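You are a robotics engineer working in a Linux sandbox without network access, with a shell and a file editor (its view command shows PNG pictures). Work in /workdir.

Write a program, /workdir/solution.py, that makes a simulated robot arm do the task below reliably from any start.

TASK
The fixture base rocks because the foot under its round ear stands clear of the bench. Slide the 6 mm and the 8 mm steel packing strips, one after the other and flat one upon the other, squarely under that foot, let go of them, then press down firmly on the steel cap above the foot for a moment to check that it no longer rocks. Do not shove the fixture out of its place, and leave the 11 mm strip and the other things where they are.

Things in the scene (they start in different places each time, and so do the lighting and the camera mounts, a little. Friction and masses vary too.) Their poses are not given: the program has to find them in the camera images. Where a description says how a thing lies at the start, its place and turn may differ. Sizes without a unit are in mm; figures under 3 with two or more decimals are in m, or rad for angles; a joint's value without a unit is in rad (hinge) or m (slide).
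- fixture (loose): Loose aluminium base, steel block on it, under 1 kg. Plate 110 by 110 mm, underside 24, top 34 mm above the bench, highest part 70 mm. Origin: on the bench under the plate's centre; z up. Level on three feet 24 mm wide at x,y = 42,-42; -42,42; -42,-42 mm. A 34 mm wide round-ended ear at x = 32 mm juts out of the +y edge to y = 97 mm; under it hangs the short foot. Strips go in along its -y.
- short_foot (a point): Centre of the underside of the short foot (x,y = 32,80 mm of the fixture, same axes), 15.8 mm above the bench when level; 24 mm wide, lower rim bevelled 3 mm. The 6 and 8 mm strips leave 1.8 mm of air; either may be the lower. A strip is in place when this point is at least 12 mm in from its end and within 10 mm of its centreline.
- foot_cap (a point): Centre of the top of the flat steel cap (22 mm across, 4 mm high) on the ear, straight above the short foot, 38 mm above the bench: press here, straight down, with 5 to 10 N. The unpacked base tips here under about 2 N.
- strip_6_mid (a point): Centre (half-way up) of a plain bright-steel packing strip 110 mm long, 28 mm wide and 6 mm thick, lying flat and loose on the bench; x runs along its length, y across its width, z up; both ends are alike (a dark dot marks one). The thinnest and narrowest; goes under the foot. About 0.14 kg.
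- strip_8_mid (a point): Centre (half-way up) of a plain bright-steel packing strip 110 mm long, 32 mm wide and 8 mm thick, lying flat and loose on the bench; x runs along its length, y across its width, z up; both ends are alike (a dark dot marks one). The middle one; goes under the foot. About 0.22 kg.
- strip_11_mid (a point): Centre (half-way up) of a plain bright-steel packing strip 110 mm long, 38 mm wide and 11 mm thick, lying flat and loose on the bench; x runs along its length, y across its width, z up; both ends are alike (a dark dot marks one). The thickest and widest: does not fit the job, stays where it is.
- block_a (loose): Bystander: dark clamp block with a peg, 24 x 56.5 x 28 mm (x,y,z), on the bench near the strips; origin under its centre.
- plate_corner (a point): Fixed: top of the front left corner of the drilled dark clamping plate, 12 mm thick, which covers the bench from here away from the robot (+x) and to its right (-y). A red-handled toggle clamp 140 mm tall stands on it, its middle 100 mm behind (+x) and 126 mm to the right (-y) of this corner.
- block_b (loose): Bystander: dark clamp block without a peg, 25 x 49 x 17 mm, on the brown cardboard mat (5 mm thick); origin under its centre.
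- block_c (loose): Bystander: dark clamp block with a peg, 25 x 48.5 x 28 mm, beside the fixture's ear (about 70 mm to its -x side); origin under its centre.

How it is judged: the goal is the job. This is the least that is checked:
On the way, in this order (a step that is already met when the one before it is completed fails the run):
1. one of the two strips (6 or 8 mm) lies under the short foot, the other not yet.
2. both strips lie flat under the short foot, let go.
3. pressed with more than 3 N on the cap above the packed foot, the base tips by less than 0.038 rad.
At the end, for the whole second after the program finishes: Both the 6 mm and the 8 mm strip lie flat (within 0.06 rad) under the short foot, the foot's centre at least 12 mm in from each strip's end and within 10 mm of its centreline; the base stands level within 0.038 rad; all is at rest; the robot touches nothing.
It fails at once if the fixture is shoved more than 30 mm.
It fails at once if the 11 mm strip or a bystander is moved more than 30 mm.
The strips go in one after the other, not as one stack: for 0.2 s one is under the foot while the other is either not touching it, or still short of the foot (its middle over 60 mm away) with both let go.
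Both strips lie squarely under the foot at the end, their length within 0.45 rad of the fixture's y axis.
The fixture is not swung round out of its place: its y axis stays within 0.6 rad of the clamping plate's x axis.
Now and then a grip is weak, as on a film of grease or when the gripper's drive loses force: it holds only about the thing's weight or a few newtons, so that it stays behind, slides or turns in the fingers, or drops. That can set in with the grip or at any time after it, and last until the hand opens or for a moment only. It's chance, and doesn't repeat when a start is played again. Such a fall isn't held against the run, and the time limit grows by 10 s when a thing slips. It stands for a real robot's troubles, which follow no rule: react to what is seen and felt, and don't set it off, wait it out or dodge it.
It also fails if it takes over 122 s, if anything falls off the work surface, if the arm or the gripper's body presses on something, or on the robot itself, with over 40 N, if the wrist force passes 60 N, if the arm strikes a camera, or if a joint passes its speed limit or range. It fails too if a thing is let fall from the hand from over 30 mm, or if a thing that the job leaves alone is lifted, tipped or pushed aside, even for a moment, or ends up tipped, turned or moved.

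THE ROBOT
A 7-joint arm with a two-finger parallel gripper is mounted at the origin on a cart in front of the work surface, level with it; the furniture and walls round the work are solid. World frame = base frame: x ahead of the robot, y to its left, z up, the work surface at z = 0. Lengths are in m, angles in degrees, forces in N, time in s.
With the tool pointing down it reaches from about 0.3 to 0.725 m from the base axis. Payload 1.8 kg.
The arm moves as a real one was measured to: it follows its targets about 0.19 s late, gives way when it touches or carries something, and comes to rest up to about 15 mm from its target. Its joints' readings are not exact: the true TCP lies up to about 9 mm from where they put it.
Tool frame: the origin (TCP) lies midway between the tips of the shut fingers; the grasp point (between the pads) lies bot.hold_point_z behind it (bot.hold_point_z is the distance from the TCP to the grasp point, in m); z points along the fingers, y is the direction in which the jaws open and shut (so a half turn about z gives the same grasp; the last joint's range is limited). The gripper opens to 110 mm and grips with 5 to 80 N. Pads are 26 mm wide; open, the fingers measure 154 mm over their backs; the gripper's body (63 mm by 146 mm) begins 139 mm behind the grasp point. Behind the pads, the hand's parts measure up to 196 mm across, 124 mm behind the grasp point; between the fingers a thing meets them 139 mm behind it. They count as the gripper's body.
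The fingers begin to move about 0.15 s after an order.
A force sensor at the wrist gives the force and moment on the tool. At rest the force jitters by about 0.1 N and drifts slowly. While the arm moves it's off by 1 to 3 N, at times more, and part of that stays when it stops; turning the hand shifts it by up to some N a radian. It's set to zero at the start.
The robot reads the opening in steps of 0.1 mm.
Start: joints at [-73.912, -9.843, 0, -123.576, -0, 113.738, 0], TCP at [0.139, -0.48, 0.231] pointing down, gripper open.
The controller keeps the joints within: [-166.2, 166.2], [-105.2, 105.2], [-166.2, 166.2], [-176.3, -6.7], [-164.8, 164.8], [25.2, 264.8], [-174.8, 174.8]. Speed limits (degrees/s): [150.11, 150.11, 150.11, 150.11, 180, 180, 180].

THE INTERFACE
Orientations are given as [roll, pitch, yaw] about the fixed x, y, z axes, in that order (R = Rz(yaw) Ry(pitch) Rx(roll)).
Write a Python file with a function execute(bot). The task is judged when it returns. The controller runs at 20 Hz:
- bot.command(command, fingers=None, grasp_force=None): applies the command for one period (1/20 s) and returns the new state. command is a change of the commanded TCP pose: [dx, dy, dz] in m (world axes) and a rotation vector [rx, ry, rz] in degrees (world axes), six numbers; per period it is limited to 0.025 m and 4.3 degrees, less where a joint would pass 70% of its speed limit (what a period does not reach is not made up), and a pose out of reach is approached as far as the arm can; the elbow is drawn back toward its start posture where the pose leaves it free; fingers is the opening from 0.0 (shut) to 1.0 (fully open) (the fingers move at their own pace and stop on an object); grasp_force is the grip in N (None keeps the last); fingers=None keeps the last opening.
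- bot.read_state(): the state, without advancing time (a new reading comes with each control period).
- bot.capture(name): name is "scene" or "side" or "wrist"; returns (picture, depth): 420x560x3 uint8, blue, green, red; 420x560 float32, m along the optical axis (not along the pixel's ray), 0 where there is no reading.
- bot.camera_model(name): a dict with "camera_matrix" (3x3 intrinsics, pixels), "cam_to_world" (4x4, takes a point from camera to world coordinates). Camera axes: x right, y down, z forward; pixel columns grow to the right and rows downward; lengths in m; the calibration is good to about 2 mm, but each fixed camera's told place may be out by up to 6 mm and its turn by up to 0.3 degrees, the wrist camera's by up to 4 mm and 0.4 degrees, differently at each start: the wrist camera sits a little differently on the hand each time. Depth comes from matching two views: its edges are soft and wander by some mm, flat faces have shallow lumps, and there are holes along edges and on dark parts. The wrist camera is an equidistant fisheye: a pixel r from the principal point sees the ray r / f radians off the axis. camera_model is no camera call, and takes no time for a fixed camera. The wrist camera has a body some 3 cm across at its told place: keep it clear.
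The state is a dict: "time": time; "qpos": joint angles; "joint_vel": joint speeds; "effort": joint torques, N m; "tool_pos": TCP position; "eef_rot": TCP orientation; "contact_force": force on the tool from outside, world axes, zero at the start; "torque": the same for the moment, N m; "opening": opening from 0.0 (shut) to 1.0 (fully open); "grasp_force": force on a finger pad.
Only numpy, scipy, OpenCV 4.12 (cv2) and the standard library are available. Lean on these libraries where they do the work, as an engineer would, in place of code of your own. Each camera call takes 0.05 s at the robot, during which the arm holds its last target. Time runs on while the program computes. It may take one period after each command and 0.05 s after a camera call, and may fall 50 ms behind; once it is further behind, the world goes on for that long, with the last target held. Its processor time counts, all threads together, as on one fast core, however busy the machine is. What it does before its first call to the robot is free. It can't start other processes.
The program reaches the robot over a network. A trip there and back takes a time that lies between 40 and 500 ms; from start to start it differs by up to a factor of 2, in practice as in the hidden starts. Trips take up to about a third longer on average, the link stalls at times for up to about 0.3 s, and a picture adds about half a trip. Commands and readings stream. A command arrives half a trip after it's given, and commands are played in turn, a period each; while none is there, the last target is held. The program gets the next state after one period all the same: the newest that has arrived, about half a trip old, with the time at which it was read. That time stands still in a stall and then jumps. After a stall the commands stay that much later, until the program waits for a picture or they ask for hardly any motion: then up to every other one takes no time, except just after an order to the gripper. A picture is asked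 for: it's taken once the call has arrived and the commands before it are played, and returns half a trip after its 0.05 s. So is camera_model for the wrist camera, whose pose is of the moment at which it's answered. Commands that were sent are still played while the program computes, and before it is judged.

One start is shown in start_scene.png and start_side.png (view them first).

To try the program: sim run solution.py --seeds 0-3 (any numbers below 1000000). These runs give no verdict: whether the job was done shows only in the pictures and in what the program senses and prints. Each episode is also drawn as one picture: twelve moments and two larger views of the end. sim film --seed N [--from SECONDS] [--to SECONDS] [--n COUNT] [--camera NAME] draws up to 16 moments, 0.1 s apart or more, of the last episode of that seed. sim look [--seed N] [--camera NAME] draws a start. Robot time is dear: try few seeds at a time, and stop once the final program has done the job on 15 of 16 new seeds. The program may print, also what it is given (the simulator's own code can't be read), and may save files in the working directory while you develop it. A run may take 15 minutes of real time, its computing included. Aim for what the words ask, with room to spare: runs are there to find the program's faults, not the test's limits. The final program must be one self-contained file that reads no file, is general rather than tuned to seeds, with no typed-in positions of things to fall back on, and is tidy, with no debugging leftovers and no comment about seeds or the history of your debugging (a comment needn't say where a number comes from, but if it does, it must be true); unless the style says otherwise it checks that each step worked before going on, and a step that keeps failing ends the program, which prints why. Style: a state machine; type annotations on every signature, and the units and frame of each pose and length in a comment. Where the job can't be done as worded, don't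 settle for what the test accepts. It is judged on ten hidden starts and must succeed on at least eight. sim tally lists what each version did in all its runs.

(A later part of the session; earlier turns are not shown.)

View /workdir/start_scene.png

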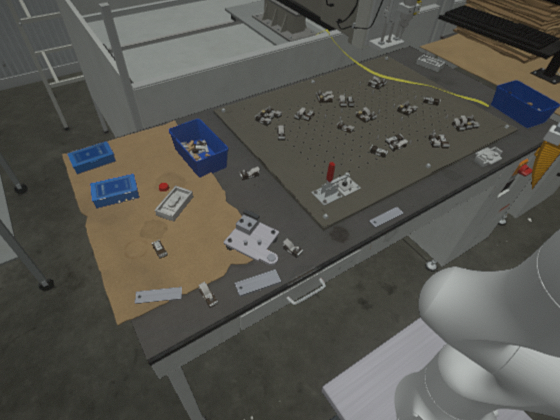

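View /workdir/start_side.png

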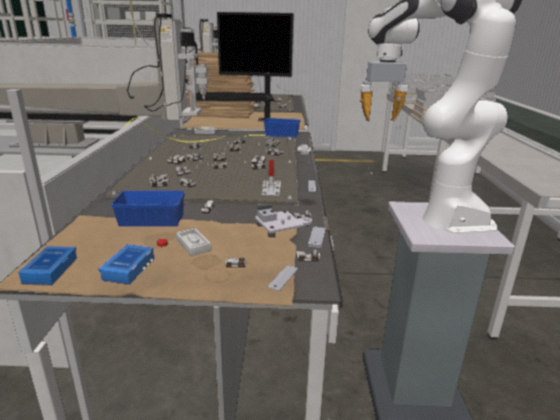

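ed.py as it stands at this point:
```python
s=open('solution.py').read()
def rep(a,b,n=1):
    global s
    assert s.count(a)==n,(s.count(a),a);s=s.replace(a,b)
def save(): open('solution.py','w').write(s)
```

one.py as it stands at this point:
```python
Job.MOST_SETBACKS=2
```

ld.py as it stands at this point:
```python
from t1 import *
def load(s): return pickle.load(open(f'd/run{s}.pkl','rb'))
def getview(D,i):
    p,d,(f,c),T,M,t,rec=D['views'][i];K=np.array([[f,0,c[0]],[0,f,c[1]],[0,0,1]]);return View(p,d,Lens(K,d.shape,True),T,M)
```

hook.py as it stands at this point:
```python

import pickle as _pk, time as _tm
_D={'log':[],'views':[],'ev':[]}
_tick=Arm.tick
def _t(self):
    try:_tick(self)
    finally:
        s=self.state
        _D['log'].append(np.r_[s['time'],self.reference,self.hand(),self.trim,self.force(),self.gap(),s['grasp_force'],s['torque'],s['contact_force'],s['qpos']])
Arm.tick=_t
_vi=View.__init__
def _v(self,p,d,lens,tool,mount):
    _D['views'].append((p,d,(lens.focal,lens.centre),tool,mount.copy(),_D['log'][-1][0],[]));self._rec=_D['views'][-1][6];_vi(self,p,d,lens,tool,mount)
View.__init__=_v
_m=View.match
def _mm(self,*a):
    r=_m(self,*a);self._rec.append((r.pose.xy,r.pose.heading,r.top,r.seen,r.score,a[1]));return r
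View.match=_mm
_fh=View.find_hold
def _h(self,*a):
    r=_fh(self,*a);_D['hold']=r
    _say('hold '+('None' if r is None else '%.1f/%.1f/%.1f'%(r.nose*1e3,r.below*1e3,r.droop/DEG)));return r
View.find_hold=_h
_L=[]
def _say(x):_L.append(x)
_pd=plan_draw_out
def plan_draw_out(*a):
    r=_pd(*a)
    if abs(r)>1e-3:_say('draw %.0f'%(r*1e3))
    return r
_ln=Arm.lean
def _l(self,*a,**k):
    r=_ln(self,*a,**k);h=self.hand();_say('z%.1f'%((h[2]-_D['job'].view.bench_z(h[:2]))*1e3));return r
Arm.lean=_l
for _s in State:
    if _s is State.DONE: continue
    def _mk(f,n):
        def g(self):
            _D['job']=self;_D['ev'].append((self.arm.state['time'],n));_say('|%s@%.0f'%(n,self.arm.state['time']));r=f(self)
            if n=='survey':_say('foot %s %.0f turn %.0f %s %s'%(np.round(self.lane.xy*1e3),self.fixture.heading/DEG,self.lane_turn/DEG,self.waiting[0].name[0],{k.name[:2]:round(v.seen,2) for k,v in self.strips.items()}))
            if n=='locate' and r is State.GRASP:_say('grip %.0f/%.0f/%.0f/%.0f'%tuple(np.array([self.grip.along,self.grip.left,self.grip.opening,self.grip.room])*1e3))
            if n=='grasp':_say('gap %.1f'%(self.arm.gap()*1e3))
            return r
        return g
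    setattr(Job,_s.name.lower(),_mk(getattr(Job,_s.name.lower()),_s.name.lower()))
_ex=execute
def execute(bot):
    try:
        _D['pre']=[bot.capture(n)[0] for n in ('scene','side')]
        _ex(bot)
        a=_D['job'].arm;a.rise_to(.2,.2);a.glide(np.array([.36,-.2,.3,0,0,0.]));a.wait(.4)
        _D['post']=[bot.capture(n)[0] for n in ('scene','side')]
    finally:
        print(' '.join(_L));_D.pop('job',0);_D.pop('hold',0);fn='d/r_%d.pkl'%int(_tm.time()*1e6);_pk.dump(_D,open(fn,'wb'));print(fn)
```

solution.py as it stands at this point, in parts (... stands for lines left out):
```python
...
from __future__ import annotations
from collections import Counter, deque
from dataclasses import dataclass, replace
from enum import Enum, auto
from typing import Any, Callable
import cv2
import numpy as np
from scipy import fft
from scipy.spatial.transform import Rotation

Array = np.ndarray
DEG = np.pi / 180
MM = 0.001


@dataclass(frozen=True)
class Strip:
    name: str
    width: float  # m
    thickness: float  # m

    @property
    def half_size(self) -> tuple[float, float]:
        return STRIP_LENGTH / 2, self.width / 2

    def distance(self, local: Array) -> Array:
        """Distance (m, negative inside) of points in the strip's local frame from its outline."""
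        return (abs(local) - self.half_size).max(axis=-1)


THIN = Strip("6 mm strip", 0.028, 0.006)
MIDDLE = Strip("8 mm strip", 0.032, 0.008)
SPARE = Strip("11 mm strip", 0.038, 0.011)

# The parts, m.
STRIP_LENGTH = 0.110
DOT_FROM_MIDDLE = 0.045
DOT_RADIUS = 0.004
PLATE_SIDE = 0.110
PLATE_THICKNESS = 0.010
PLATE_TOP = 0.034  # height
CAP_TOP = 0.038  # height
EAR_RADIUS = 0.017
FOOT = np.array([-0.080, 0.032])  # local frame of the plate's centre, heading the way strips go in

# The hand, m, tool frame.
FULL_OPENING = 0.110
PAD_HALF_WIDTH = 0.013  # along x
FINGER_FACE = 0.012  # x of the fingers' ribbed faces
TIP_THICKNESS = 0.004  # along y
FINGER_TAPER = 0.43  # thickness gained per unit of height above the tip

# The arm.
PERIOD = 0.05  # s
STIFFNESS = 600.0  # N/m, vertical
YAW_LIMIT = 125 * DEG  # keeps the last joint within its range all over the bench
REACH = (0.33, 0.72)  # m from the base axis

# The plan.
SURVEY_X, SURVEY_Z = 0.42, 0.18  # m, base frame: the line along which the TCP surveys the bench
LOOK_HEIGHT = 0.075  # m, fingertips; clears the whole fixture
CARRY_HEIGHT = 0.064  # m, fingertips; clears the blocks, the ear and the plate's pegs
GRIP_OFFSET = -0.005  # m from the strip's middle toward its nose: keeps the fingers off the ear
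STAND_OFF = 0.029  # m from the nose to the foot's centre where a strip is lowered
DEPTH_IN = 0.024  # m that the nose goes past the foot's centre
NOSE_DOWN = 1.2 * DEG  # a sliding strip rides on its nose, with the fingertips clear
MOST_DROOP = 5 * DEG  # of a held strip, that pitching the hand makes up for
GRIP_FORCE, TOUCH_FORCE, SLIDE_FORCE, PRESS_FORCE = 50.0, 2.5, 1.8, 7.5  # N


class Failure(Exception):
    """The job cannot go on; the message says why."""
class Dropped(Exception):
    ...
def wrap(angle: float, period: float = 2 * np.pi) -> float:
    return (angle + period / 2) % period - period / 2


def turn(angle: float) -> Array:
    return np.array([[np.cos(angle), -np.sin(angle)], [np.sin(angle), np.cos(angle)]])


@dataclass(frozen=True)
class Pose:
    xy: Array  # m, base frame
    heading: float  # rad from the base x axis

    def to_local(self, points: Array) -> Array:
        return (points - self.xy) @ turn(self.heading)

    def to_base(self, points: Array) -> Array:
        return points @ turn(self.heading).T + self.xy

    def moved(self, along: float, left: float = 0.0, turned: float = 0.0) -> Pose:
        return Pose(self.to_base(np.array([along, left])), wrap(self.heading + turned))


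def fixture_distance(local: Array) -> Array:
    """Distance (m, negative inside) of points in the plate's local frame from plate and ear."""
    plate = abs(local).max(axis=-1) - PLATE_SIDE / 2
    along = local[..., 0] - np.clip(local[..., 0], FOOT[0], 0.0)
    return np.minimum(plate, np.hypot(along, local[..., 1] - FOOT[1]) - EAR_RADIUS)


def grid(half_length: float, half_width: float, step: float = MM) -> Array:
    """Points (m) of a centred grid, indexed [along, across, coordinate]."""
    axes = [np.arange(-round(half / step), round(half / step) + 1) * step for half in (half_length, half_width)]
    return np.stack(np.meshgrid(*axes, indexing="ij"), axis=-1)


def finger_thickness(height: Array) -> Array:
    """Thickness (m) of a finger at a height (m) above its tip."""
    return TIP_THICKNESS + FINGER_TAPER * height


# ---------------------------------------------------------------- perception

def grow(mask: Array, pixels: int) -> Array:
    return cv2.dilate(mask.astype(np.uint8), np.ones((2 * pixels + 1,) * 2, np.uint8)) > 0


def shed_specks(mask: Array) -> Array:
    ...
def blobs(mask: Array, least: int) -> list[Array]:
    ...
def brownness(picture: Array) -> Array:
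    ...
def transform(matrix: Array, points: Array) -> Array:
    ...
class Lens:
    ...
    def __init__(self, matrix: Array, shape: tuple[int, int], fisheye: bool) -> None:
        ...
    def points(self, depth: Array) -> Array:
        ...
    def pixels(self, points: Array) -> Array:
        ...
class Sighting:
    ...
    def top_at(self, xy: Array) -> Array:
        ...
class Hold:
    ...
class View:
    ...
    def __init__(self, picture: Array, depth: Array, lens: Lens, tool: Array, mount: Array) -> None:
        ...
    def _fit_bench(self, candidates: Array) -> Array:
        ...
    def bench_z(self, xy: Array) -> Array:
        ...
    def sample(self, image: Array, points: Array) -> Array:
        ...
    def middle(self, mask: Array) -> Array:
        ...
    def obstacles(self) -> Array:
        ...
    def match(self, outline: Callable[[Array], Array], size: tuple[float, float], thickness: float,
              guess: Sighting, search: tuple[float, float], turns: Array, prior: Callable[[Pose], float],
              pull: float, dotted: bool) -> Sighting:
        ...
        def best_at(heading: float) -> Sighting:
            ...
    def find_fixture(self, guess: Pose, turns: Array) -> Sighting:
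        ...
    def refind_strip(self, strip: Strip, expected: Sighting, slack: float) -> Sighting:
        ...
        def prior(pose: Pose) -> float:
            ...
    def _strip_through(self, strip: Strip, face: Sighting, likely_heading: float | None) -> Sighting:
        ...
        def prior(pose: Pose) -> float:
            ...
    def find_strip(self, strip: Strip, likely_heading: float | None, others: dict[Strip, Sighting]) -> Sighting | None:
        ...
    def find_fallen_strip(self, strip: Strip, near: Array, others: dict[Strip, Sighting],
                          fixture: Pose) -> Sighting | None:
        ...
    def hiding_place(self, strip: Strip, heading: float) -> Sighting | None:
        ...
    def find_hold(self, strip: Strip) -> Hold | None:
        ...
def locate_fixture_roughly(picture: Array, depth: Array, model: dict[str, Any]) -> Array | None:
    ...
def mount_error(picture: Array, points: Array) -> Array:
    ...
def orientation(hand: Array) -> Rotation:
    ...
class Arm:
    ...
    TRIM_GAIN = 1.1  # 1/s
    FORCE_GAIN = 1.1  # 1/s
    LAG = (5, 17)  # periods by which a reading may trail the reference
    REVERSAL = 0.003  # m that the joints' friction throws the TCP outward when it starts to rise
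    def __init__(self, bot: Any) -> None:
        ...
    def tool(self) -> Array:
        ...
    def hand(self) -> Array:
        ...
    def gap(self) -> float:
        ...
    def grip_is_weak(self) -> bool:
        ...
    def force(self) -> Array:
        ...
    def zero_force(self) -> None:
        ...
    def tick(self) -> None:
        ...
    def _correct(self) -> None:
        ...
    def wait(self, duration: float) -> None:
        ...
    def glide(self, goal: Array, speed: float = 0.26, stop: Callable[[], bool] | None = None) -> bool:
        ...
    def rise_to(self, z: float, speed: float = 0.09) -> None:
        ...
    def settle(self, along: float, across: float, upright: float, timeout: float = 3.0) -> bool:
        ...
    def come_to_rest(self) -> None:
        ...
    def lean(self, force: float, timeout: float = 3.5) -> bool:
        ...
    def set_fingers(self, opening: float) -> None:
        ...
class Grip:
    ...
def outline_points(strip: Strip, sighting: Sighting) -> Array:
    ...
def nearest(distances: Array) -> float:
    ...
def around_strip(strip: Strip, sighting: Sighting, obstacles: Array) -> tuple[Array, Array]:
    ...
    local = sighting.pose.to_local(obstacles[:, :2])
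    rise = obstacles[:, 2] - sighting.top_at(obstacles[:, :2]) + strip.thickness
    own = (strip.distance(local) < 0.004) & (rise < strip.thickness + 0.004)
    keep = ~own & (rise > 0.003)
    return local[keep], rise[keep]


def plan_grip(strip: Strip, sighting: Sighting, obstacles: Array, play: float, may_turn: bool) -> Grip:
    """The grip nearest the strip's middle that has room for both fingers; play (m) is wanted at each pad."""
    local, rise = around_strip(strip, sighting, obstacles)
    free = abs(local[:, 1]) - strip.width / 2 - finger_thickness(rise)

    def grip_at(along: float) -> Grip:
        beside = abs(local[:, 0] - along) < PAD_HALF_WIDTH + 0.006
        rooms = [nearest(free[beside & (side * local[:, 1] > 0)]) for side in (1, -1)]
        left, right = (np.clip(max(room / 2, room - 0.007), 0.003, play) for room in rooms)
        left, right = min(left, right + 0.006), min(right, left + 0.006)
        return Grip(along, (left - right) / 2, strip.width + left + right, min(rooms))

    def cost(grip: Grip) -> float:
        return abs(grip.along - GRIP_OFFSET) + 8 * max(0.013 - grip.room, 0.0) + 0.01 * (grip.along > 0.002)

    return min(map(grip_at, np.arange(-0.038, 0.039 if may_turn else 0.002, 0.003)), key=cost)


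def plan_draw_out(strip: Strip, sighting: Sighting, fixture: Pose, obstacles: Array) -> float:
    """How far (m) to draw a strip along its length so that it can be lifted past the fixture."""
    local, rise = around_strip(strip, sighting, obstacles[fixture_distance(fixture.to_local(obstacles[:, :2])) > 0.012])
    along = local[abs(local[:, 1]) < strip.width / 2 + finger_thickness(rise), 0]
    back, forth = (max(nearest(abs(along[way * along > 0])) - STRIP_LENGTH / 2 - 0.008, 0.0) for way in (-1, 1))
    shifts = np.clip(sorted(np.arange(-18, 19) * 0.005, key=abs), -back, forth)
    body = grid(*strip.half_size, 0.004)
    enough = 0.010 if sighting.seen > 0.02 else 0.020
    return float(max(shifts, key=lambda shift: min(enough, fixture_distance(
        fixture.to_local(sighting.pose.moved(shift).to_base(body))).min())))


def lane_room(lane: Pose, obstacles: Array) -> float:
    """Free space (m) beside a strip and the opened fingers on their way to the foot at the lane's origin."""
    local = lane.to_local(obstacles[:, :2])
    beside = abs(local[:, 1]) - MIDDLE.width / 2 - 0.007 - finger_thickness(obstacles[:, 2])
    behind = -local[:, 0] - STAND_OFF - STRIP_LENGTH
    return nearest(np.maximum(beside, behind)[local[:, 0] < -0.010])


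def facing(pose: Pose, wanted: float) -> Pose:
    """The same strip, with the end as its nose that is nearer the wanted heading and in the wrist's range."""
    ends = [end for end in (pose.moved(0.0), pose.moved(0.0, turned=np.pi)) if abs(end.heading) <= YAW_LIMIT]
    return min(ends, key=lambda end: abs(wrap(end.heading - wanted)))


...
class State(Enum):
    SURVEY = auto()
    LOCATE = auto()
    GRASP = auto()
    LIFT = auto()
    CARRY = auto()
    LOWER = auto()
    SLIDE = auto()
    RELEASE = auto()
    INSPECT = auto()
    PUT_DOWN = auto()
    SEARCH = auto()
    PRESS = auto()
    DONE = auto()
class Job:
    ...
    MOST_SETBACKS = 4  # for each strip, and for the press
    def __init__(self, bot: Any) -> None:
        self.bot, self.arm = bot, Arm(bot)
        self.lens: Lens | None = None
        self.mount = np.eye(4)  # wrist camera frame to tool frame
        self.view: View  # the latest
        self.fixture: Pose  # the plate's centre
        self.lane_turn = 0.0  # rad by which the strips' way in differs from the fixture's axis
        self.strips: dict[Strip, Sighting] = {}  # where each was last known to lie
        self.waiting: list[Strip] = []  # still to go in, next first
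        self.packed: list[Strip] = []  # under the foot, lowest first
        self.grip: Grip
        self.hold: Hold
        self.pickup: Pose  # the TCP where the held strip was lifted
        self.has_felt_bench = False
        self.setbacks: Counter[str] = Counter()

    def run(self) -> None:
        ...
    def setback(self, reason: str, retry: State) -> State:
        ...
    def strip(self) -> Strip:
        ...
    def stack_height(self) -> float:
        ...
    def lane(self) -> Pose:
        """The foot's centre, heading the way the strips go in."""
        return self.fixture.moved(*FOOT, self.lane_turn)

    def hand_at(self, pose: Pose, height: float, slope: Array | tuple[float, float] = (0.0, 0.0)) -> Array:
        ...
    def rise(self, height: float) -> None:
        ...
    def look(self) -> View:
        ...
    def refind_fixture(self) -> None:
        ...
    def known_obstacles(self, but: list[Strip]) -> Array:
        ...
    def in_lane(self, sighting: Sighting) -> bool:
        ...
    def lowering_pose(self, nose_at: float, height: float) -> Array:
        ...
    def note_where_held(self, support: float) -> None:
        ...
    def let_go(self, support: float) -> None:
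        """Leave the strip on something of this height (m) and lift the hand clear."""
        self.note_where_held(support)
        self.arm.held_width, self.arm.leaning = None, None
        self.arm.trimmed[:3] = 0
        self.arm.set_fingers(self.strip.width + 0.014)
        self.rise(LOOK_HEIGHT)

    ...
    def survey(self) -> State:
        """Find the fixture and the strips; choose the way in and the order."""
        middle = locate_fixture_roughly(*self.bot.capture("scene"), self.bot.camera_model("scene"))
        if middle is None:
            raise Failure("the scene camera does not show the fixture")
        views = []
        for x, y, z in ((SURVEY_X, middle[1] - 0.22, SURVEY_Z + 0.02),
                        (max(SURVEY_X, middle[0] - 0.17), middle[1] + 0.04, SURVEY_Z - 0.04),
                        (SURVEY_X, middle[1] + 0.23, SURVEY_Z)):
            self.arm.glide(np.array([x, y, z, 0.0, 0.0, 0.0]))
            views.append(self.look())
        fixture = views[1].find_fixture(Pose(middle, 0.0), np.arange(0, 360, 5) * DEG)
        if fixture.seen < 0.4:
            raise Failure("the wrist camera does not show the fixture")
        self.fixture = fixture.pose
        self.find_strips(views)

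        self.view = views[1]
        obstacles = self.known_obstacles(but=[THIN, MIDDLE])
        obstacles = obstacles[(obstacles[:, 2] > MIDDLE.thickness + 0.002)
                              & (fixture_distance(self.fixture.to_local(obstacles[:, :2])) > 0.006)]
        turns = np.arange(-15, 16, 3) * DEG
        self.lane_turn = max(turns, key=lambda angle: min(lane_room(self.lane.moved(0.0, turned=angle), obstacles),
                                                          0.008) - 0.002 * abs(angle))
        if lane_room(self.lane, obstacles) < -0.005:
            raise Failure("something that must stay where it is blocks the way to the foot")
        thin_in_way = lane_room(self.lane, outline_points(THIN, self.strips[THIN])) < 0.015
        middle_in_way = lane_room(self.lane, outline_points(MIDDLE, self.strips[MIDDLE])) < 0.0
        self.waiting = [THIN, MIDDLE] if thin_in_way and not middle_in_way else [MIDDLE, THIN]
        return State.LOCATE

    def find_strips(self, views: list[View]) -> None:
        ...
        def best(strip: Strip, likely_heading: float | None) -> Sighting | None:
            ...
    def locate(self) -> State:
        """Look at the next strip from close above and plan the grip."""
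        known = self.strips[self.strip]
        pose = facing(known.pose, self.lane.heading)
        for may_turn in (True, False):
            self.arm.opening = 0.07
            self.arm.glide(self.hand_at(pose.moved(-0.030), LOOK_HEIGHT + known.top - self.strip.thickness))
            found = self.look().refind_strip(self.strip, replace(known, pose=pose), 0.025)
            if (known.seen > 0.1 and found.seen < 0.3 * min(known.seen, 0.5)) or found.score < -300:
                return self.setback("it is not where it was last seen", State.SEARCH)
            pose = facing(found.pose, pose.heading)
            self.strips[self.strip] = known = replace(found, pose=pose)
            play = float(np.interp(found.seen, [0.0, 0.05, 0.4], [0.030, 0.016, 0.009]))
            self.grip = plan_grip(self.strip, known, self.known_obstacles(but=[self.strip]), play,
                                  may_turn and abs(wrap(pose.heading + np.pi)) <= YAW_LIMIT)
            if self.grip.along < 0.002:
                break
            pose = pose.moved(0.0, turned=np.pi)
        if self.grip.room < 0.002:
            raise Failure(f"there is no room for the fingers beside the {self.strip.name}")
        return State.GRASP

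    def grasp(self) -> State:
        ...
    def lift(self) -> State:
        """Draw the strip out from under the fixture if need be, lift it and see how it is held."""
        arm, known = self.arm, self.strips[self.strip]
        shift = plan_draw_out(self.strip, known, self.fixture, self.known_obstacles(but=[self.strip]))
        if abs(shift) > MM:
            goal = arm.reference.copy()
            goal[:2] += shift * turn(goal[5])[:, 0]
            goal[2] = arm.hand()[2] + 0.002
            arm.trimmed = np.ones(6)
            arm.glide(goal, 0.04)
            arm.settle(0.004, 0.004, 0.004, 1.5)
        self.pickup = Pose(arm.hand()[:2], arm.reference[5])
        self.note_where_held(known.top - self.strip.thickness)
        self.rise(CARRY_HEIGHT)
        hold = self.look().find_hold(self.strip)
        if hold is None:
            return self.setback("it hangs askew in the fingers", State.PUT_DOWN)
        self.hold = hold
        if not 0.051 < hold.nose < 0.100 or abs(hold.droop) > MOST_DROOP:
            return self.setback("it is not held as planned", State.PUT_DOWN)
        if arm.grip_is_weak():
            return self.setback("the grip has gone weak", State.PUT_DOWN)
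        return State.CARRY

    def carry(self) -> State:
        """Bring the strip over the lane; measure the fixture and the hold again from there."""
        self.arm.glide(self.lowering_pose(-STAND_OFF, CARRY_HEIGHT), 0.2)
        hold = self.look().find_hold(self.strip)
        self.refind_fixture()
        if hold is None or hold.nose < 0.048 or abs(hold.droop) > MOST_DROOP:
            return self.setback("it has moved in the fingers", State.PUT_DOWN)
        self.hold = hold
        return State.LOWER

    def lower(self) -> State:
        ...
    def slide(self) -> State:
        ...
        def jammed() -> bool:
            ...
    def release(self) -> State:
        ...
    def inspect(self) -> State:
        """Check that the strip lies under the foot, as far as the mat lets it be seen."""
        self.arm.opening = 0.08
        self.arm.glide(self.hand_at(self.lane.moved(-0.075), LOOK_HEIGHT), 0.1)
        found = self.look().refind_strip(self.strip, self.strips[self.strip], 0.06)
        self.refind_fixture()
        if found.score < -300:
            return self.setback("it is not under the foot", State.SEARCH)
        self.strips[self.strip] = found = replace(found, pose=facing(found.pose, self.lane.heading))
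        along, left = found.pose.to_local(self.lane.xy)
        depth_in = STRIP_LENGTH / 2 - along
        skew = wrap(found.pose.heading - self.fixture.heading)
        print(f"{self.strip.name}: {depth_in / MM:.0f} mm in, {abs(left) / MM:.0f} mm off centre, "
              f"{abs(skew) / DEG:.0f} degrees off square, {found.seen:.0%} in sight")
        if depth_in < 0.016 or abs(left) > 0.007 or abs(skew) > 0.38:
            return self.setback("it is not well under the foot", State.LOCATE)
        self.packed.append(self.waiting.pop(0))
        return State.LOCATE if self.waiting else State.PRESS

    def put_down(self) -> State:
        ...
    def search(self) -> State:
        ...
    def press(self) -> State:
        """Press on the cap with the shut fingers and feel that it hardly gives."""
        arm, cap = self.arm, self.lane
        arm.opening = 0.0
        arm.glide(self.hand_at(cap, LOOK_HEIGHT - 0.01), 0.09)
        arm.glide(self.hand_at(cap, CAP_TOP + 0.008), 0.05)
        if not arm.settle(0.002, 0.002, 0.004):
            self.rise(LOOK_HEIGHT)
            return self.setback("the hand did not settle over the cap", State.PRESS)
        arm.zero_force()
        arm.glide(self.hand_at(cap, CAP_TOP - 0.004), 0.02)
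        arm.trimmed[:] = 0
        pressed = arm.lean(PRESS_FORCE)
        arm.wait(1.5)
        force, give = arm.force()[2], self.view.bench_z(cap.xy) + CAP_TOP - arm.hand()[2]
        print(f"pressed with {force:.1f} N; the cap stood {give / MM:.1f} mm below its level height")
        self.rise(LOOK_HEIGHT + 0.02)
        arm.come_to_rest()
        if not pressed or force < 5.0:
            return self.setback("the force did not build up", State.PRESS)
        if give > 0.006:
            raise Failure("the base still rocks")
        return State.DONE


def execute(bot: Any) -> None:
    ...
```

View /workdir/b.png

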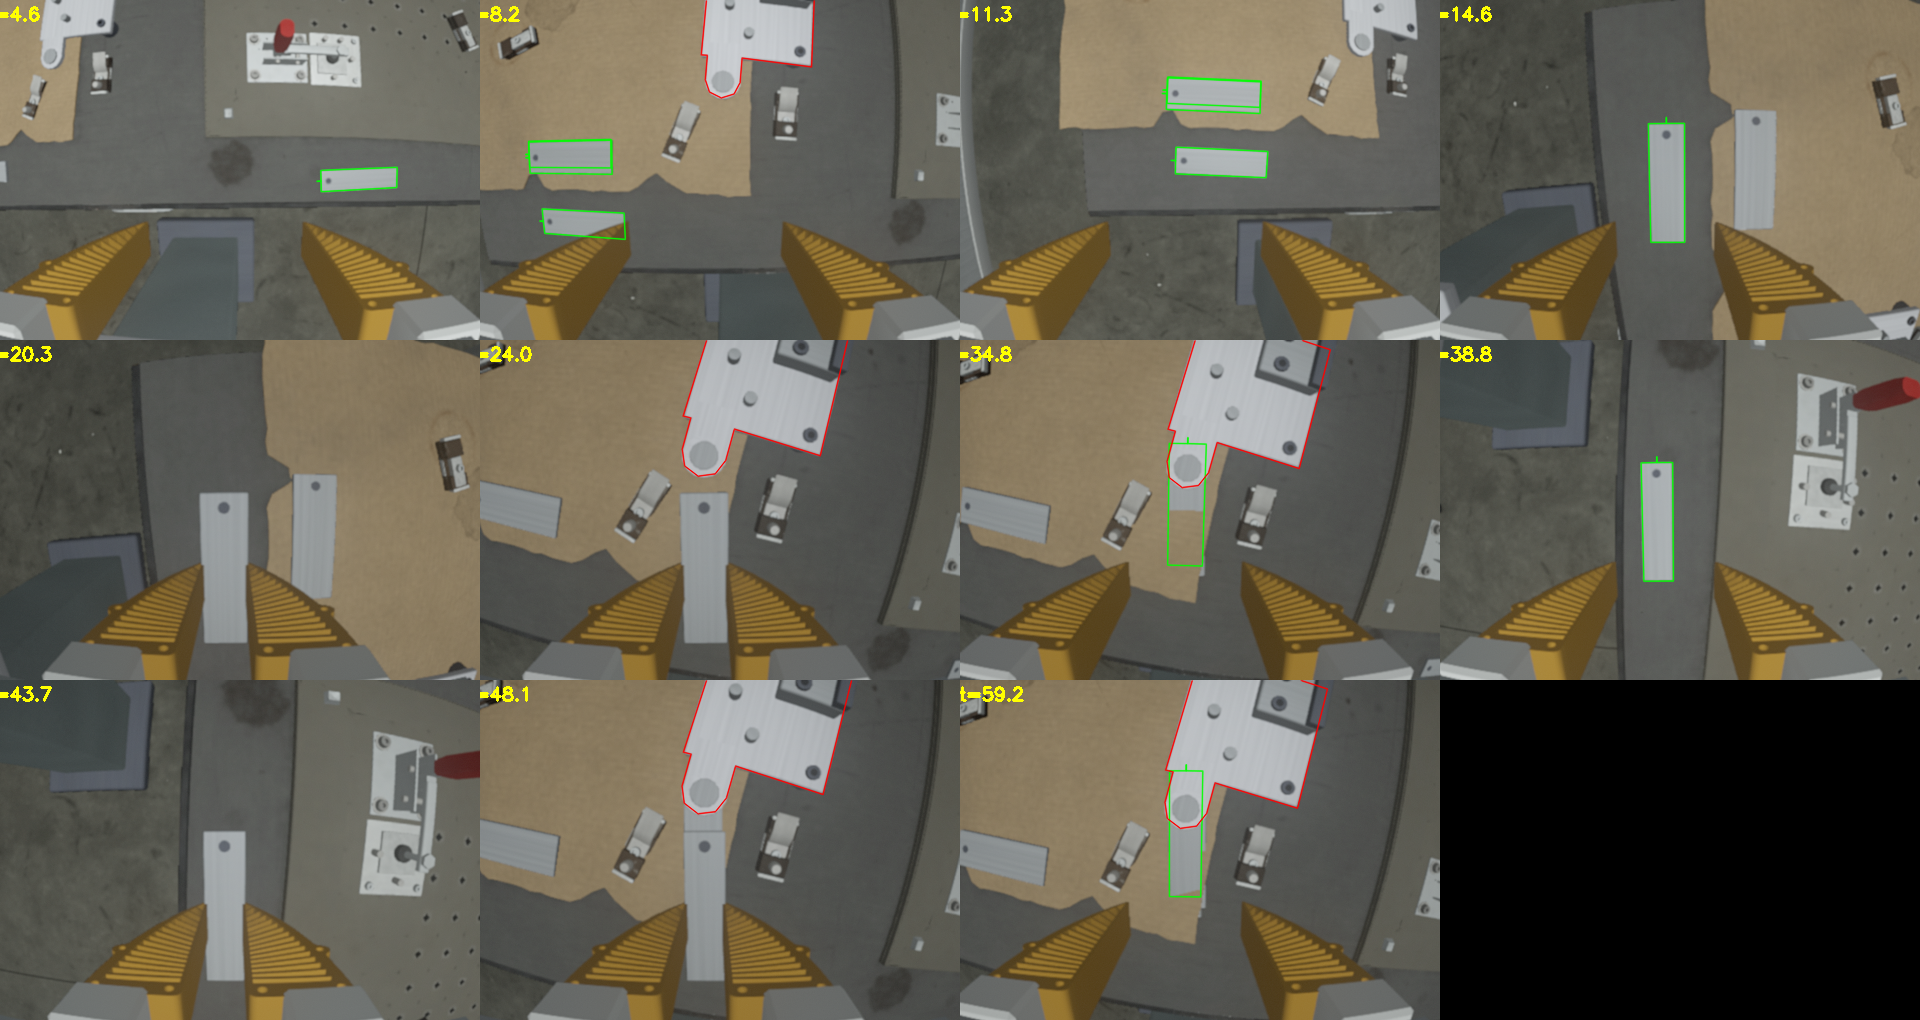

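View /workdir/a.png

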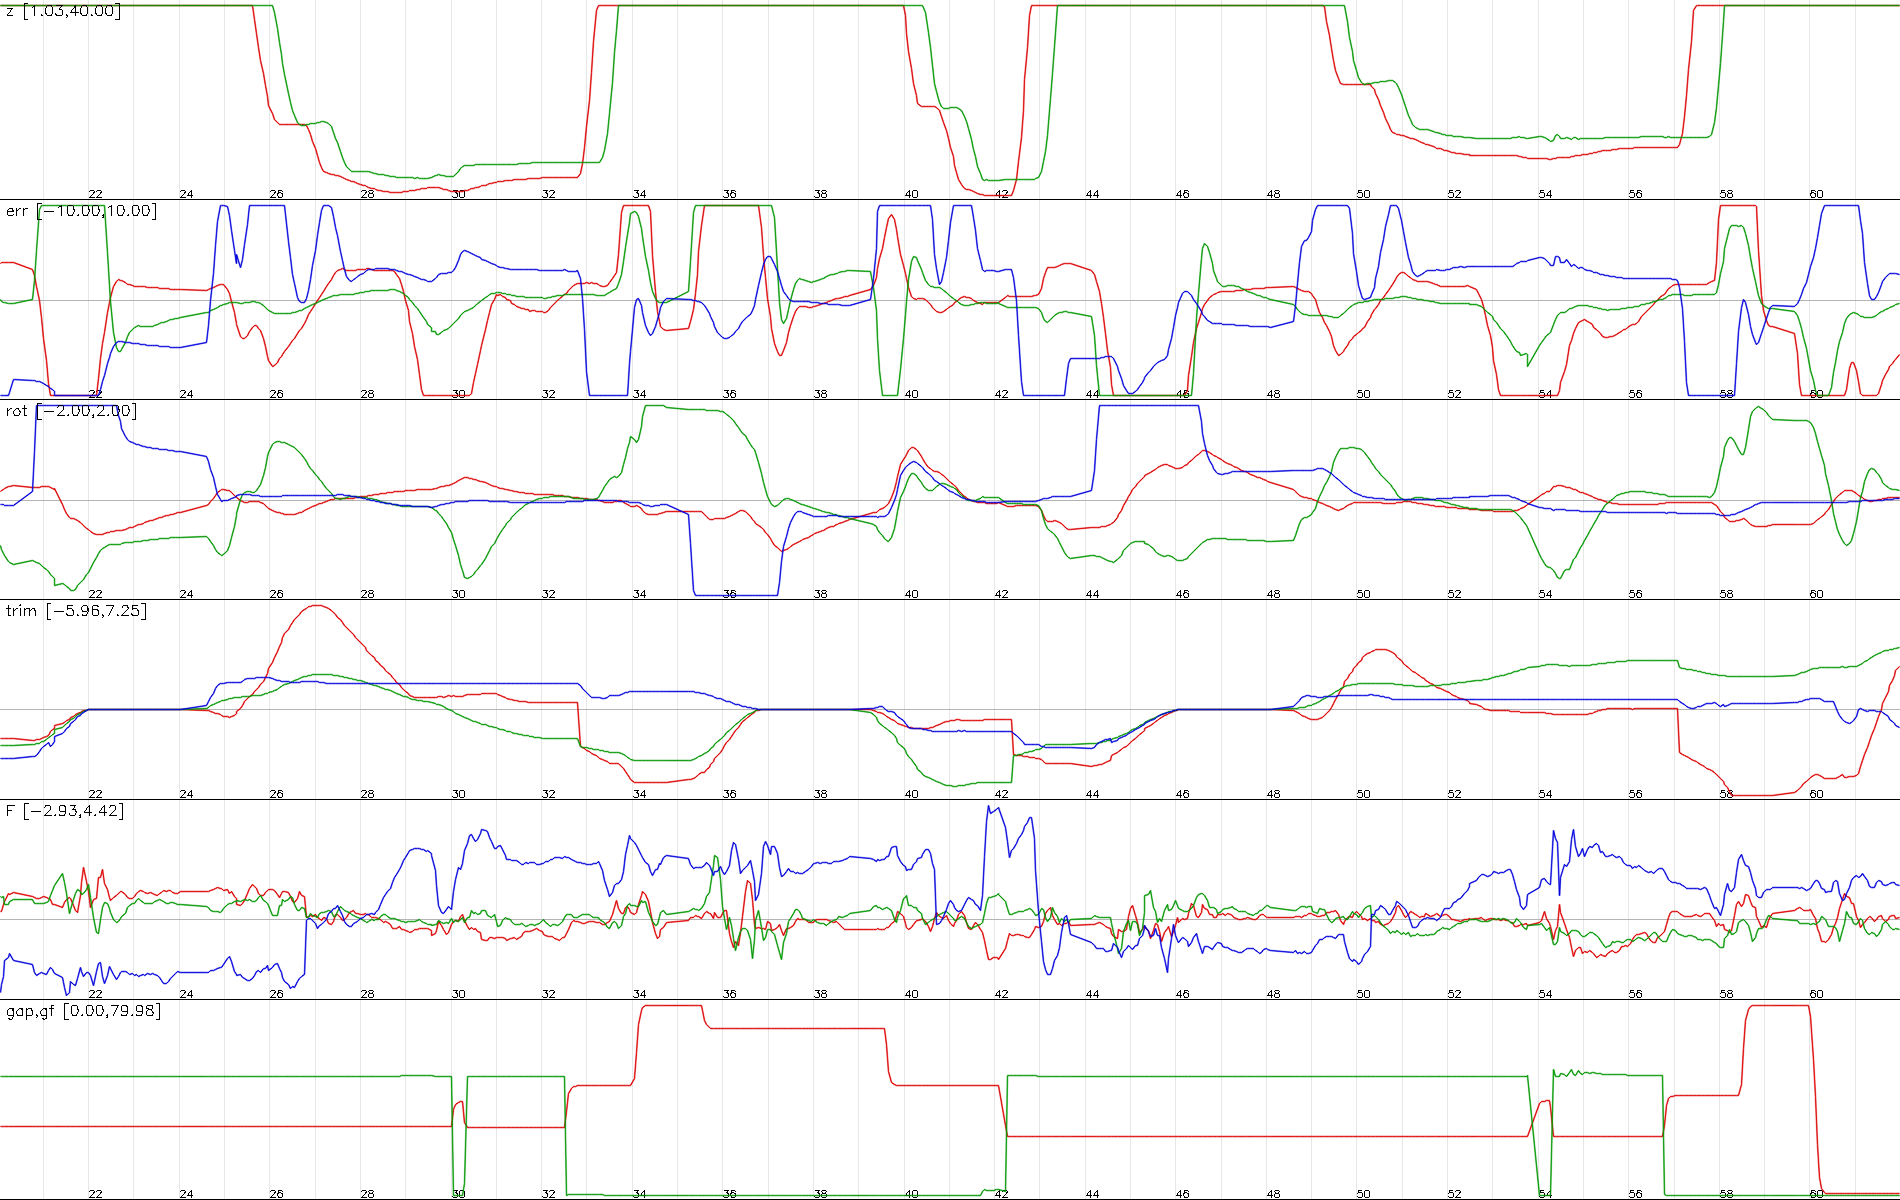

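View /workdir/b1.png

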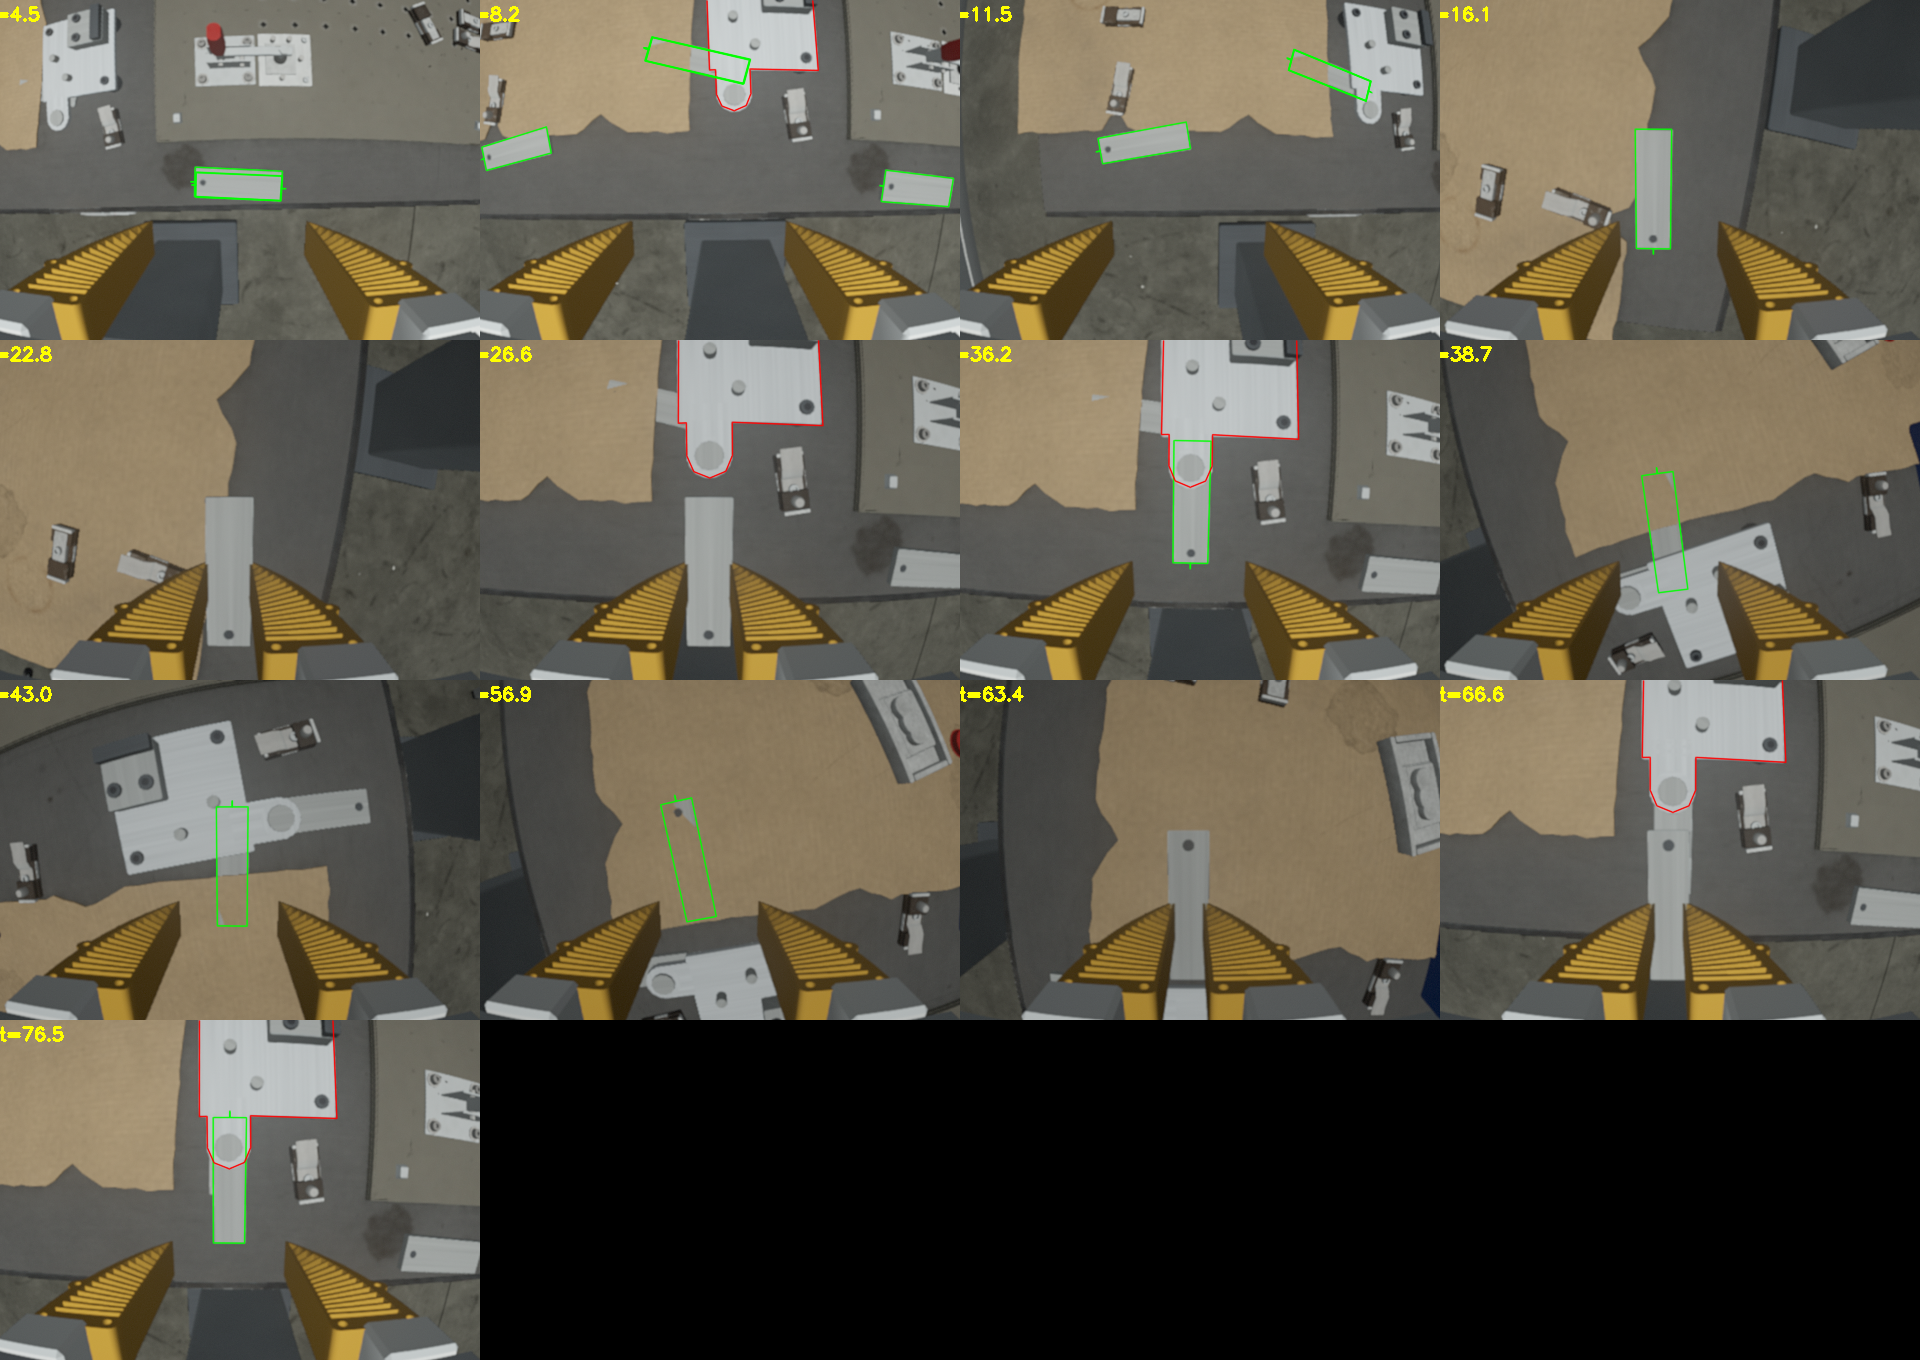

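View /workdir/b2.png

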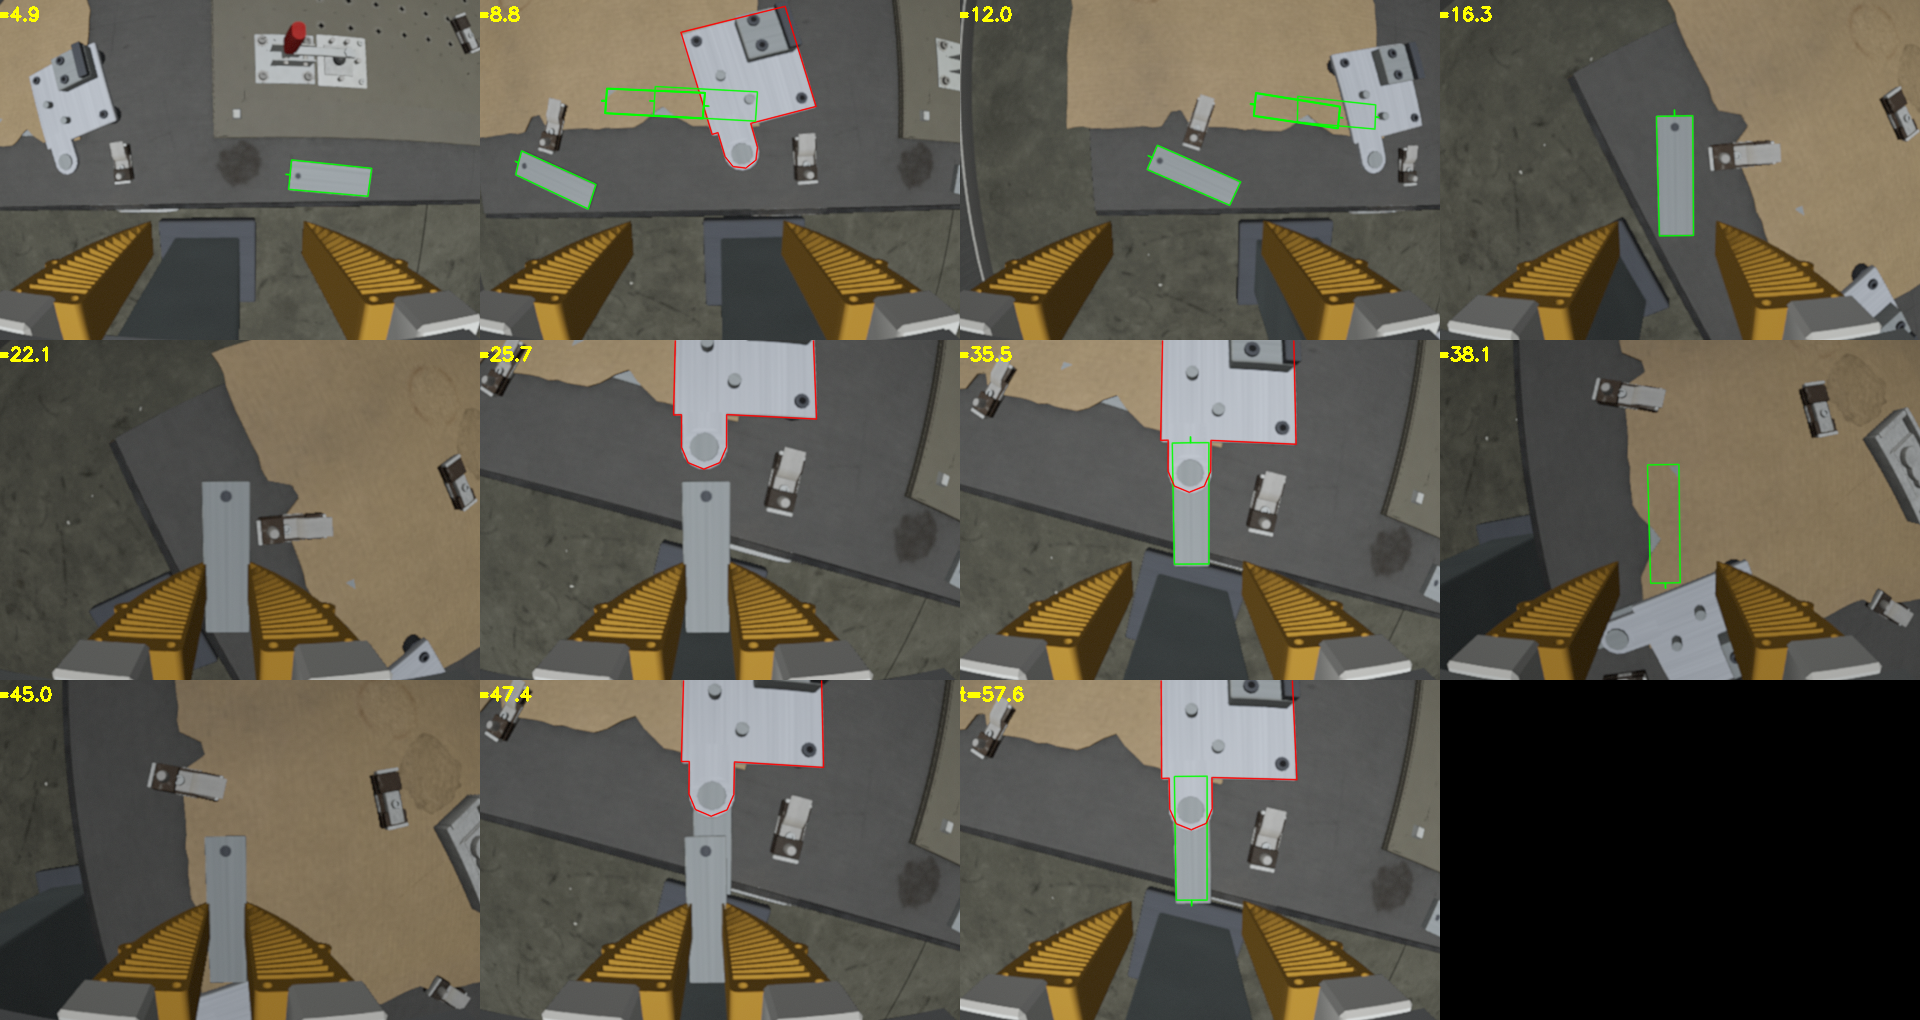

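```bash
cd /workdir; python3 - <<'E'
from ed import *
import ed
def between(a,b,new):
    i=ed.s.index(a);j=ed.s.index(b,i);ed.s=ed.s[:i]+new+ed.s[j:]
rep("GRIP_OFFSET = -0.005  # m from the strip's middle toward its nose: keeps the fingers off the ear\n","NOSE_LENGTHS = (0.063, 0.072, 0.081)  # m from the grip to the nose; the shortest keeps the fingers off the ear\n")
rep("DEPTH_IN = 0.024  # m that the nose goes past the foot's centre\n","DEPTH_IN = 0.026  # m that the nose goes past the foot's centre\nRELEASE_PLAY = 0.004  # m by which each pad leaves a strip that is let go\n")
between("def lane_room(","def facing(",'''@dataclass(frozen=True)
class Approach:
    """How the strips are brought to the foot."""
    turned: float = 0.0  # rad from the fixture's axis
    left: float = 0.0  # m from the foot's centre
    nose: float = NOSE_LENGTHS[0]  # m

    def lane(self, fixture: Pose) -> Pose:
        """The line that the strips slide along, with its origin abreast of the foot's centre."""
        return fixture.moved(*FOOT, self.turned).moved(0.0, self.left)

    def room(self, fixture: Pose, obstacles: Array) -> float:
        """Free space (m) round what the strip and the fingers sweep on the way in."""
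        along, left = self.lane(fixture).to_local(obstacles[:, :2]).T
        beside = abs(left) - MIDDLE.width / 2
        from_strip = np.max([beside, along - DEPTH_IN, -along - STAND_OFF - STRIP_LENGTH], axis=0)
        from_fingers = np.max([beside - RELEASE_PLAY - finger_thickness(obstacles[:, 2]),
                               along + self.nose - DEPTH_IN - PAD_HALF_WIDTH - 0.003,
                               -along - self.nose - STAND_OFF - PAD_HALF_WIDTH - 0.003], axis=0)
        return nearest(np.minimum(from_strip, from_fingers))


def plan_approach(fixture: Pose, obstacles: Array) -> Approach:
    """The squarest approach that has room to spare, or else the one with the most room."""
    def merit(approach: Approach) -> float:
        awkwardness = 0.012 * abs(approach.turned) + 0.5 * abs(approach.left) + 0.12 * approach.nose
        return min(approach.room(fixture, near), 0.012) - awkwardness

    near = obstacles[np.linalg.norm(obstacles[:, :2] - fixture.to_base(FOOT), axis=1) < 0.17]
    return max((Approach(turned, left, nose) for turned in np.arange(-18, 19, 3) * DEG
                for left in (0.0, -0.003, 0.003) for nose in NOSE_LENGTHS), key=merit)


''')
rep('''def plan_grip(strip: Strip, sighting: Sighting, obstacles: Array, play: float, may_turn: bool) -> Grip:
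    """The grip nearest the strip's middle that has room for both fingers; play (m) is wanted at each pad."""
''','''def plan_grip(strip: Strip, sighting: Sighting, obstacles: Array, nose: float, play: float, may_turn: bool) -> Grip:
    """A grip at least nose (m) from one end with room for both fingers; play (m) is wanted at each pad.

    It lies ahead of the strip's middle only if the hand may turn round to make the other end the nose.
    """
''')
between("    def cost(grip: Grip)","def plan_draw_out",'''    def cost(grip: Grip) -> float:
        return abs(grip.along) + 8 * max(0.013 - grip.room, 0.0) + 0.015 * (grip.along > 0)

    offsets = np.arange(nose - STRIP_LENGTH / 2, 0.040, 0.003)
    return min(map(grip_at, np.r_[-offsets, offsets] if may_turn else -offsets), key=cost)


''')
rep("self.known_obstacles(but=[self.strip]), play,\n                                  may_turn","self.known_obstacles(but=[self.strip]), self.approach.nose,\n                                  play, may_turn")
rep("if self.grip.along < 0.002:","if self.grip.along < 0:")
rep("        self.lane_turn = 0.0  # rad by which the strips' way in differs from the fixture's axis\n","        self.approach = Approach()\n")
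rep('''        """The foot's centre, heading the way the strips go in."""
        return self.fixture.moved(*FOOT, self.lane_turn)
''','''        return self.approach.lane(self.fixture)
''')
between("        turns = np.arange(-15, 16, 3) * DEG","        self.waiting = [THIN",'''        self.approach = plan_approach(self.fixture, obstacles)
        if self.approach.room(self.fixture, obstacles) < -0.003:
            raise Failure("something that must stay where it is blocks the way to the foot")
        thin_in_way = self.approach.room(self.fixture, outline_points(THIN, self.strips[THIN])) < 0.015
        middle_in_way = self.approach.room(self.fixture, outline_points(MIDDLE, self.strips[MIDDLE])) < 0.0
''')
rep("self.strip.width + 0.014","self.strip.width + 2 * RELEASE_PLAY")
rep("if not 0.051 < hold.nose < 0.100 or","if not self.approach.nose - 0.008 < hold.nose < 0.102 or")
rep("hold.nose < 0.048 or","hold.nose < self.approach.nose - 0.011 or")
rep("found.pose.to_local(self.lane.xy)","found.pose.to_local(self.fixture.to_base(FOOT))")
rep("abs(left) > 0.007 or abs(skew) > 0.38","abs(left) > 0.0075 or abs(skew) > 0.4")
rep("arm, cap = self.arm, self.lane","arm, cap = self.arm, self.fixture.moved(*FOOT)")
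save()
E
sed -i "s/turn %.0f %s %s'%(/appr %s %s %s'%(/; s/self.lane_turn\/DEG/(round(self.approach.turned\/DEG),self.approach.left,self.approach.nose)/" hook.py
python3 - <<'E'
from ld import *
import time
for s in (0,1,21,148,151,109,140,104,103,153,35):
    D=load(s);vs=[getview(D,i) for i in range(3)]
    j=Job.__new__(Job);j.strips={};j.packed=[];j.find_strips(vs);xy,h=D['views'][1][6][0][:2];F=Pose(xy,h);j.view=vs[1]
    o=j.known_obstacles([THIN,MIDDLE]);o=o[(o[:,2]>.01)&(fixture_distance(F.to_local(o[:,:2]))>.006)]
    t=time.time();a=plan_approach(F,o);print(s,round(a.turned/DEG),a.left,a.nose,'room %.1f square %.1f thin %.0f'%(a.room(F,o)*1e3,Approach().room(F,o)*1e3,a.room(F,outline_points(THIN,j.strips[THIN]))*1e3),'%.2f'%(time.time()-t))
E
```

```text
0 0 0.0 0.063 room 18.8 square 18.8 thin 94 0.02
1 0 0.0 0.063 room 28.7 square 28.7 thin 60 0.02
21 0 0.0 0.063 room 23.5 square 23.5 thin 136 0.01
148 0 0.0 0.063 room 23.1 square 23.1 thin 21 0.01
151 0 0.0 0.063 room 24.9 square 24.9 thin 18 0.01
109 0 0.0 0.063 room 28.2 square 28.2 thin -26 0.02
140 0 0.0 0.063 room 29.6 square 29.6 thin -23 0.01
104 18 0.0 0.081 room 7.9 square -8.1 thin 276 0.02
103 0 0.0 0.063 room 25.1 square 25.1 thin -5 0.02
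153 0 0.0 0.063 room 23.5 square 23.5 thin 255 0.04
35 0 0.0 0.063 room 21.9 square 21.9 thin 20 0.01
```

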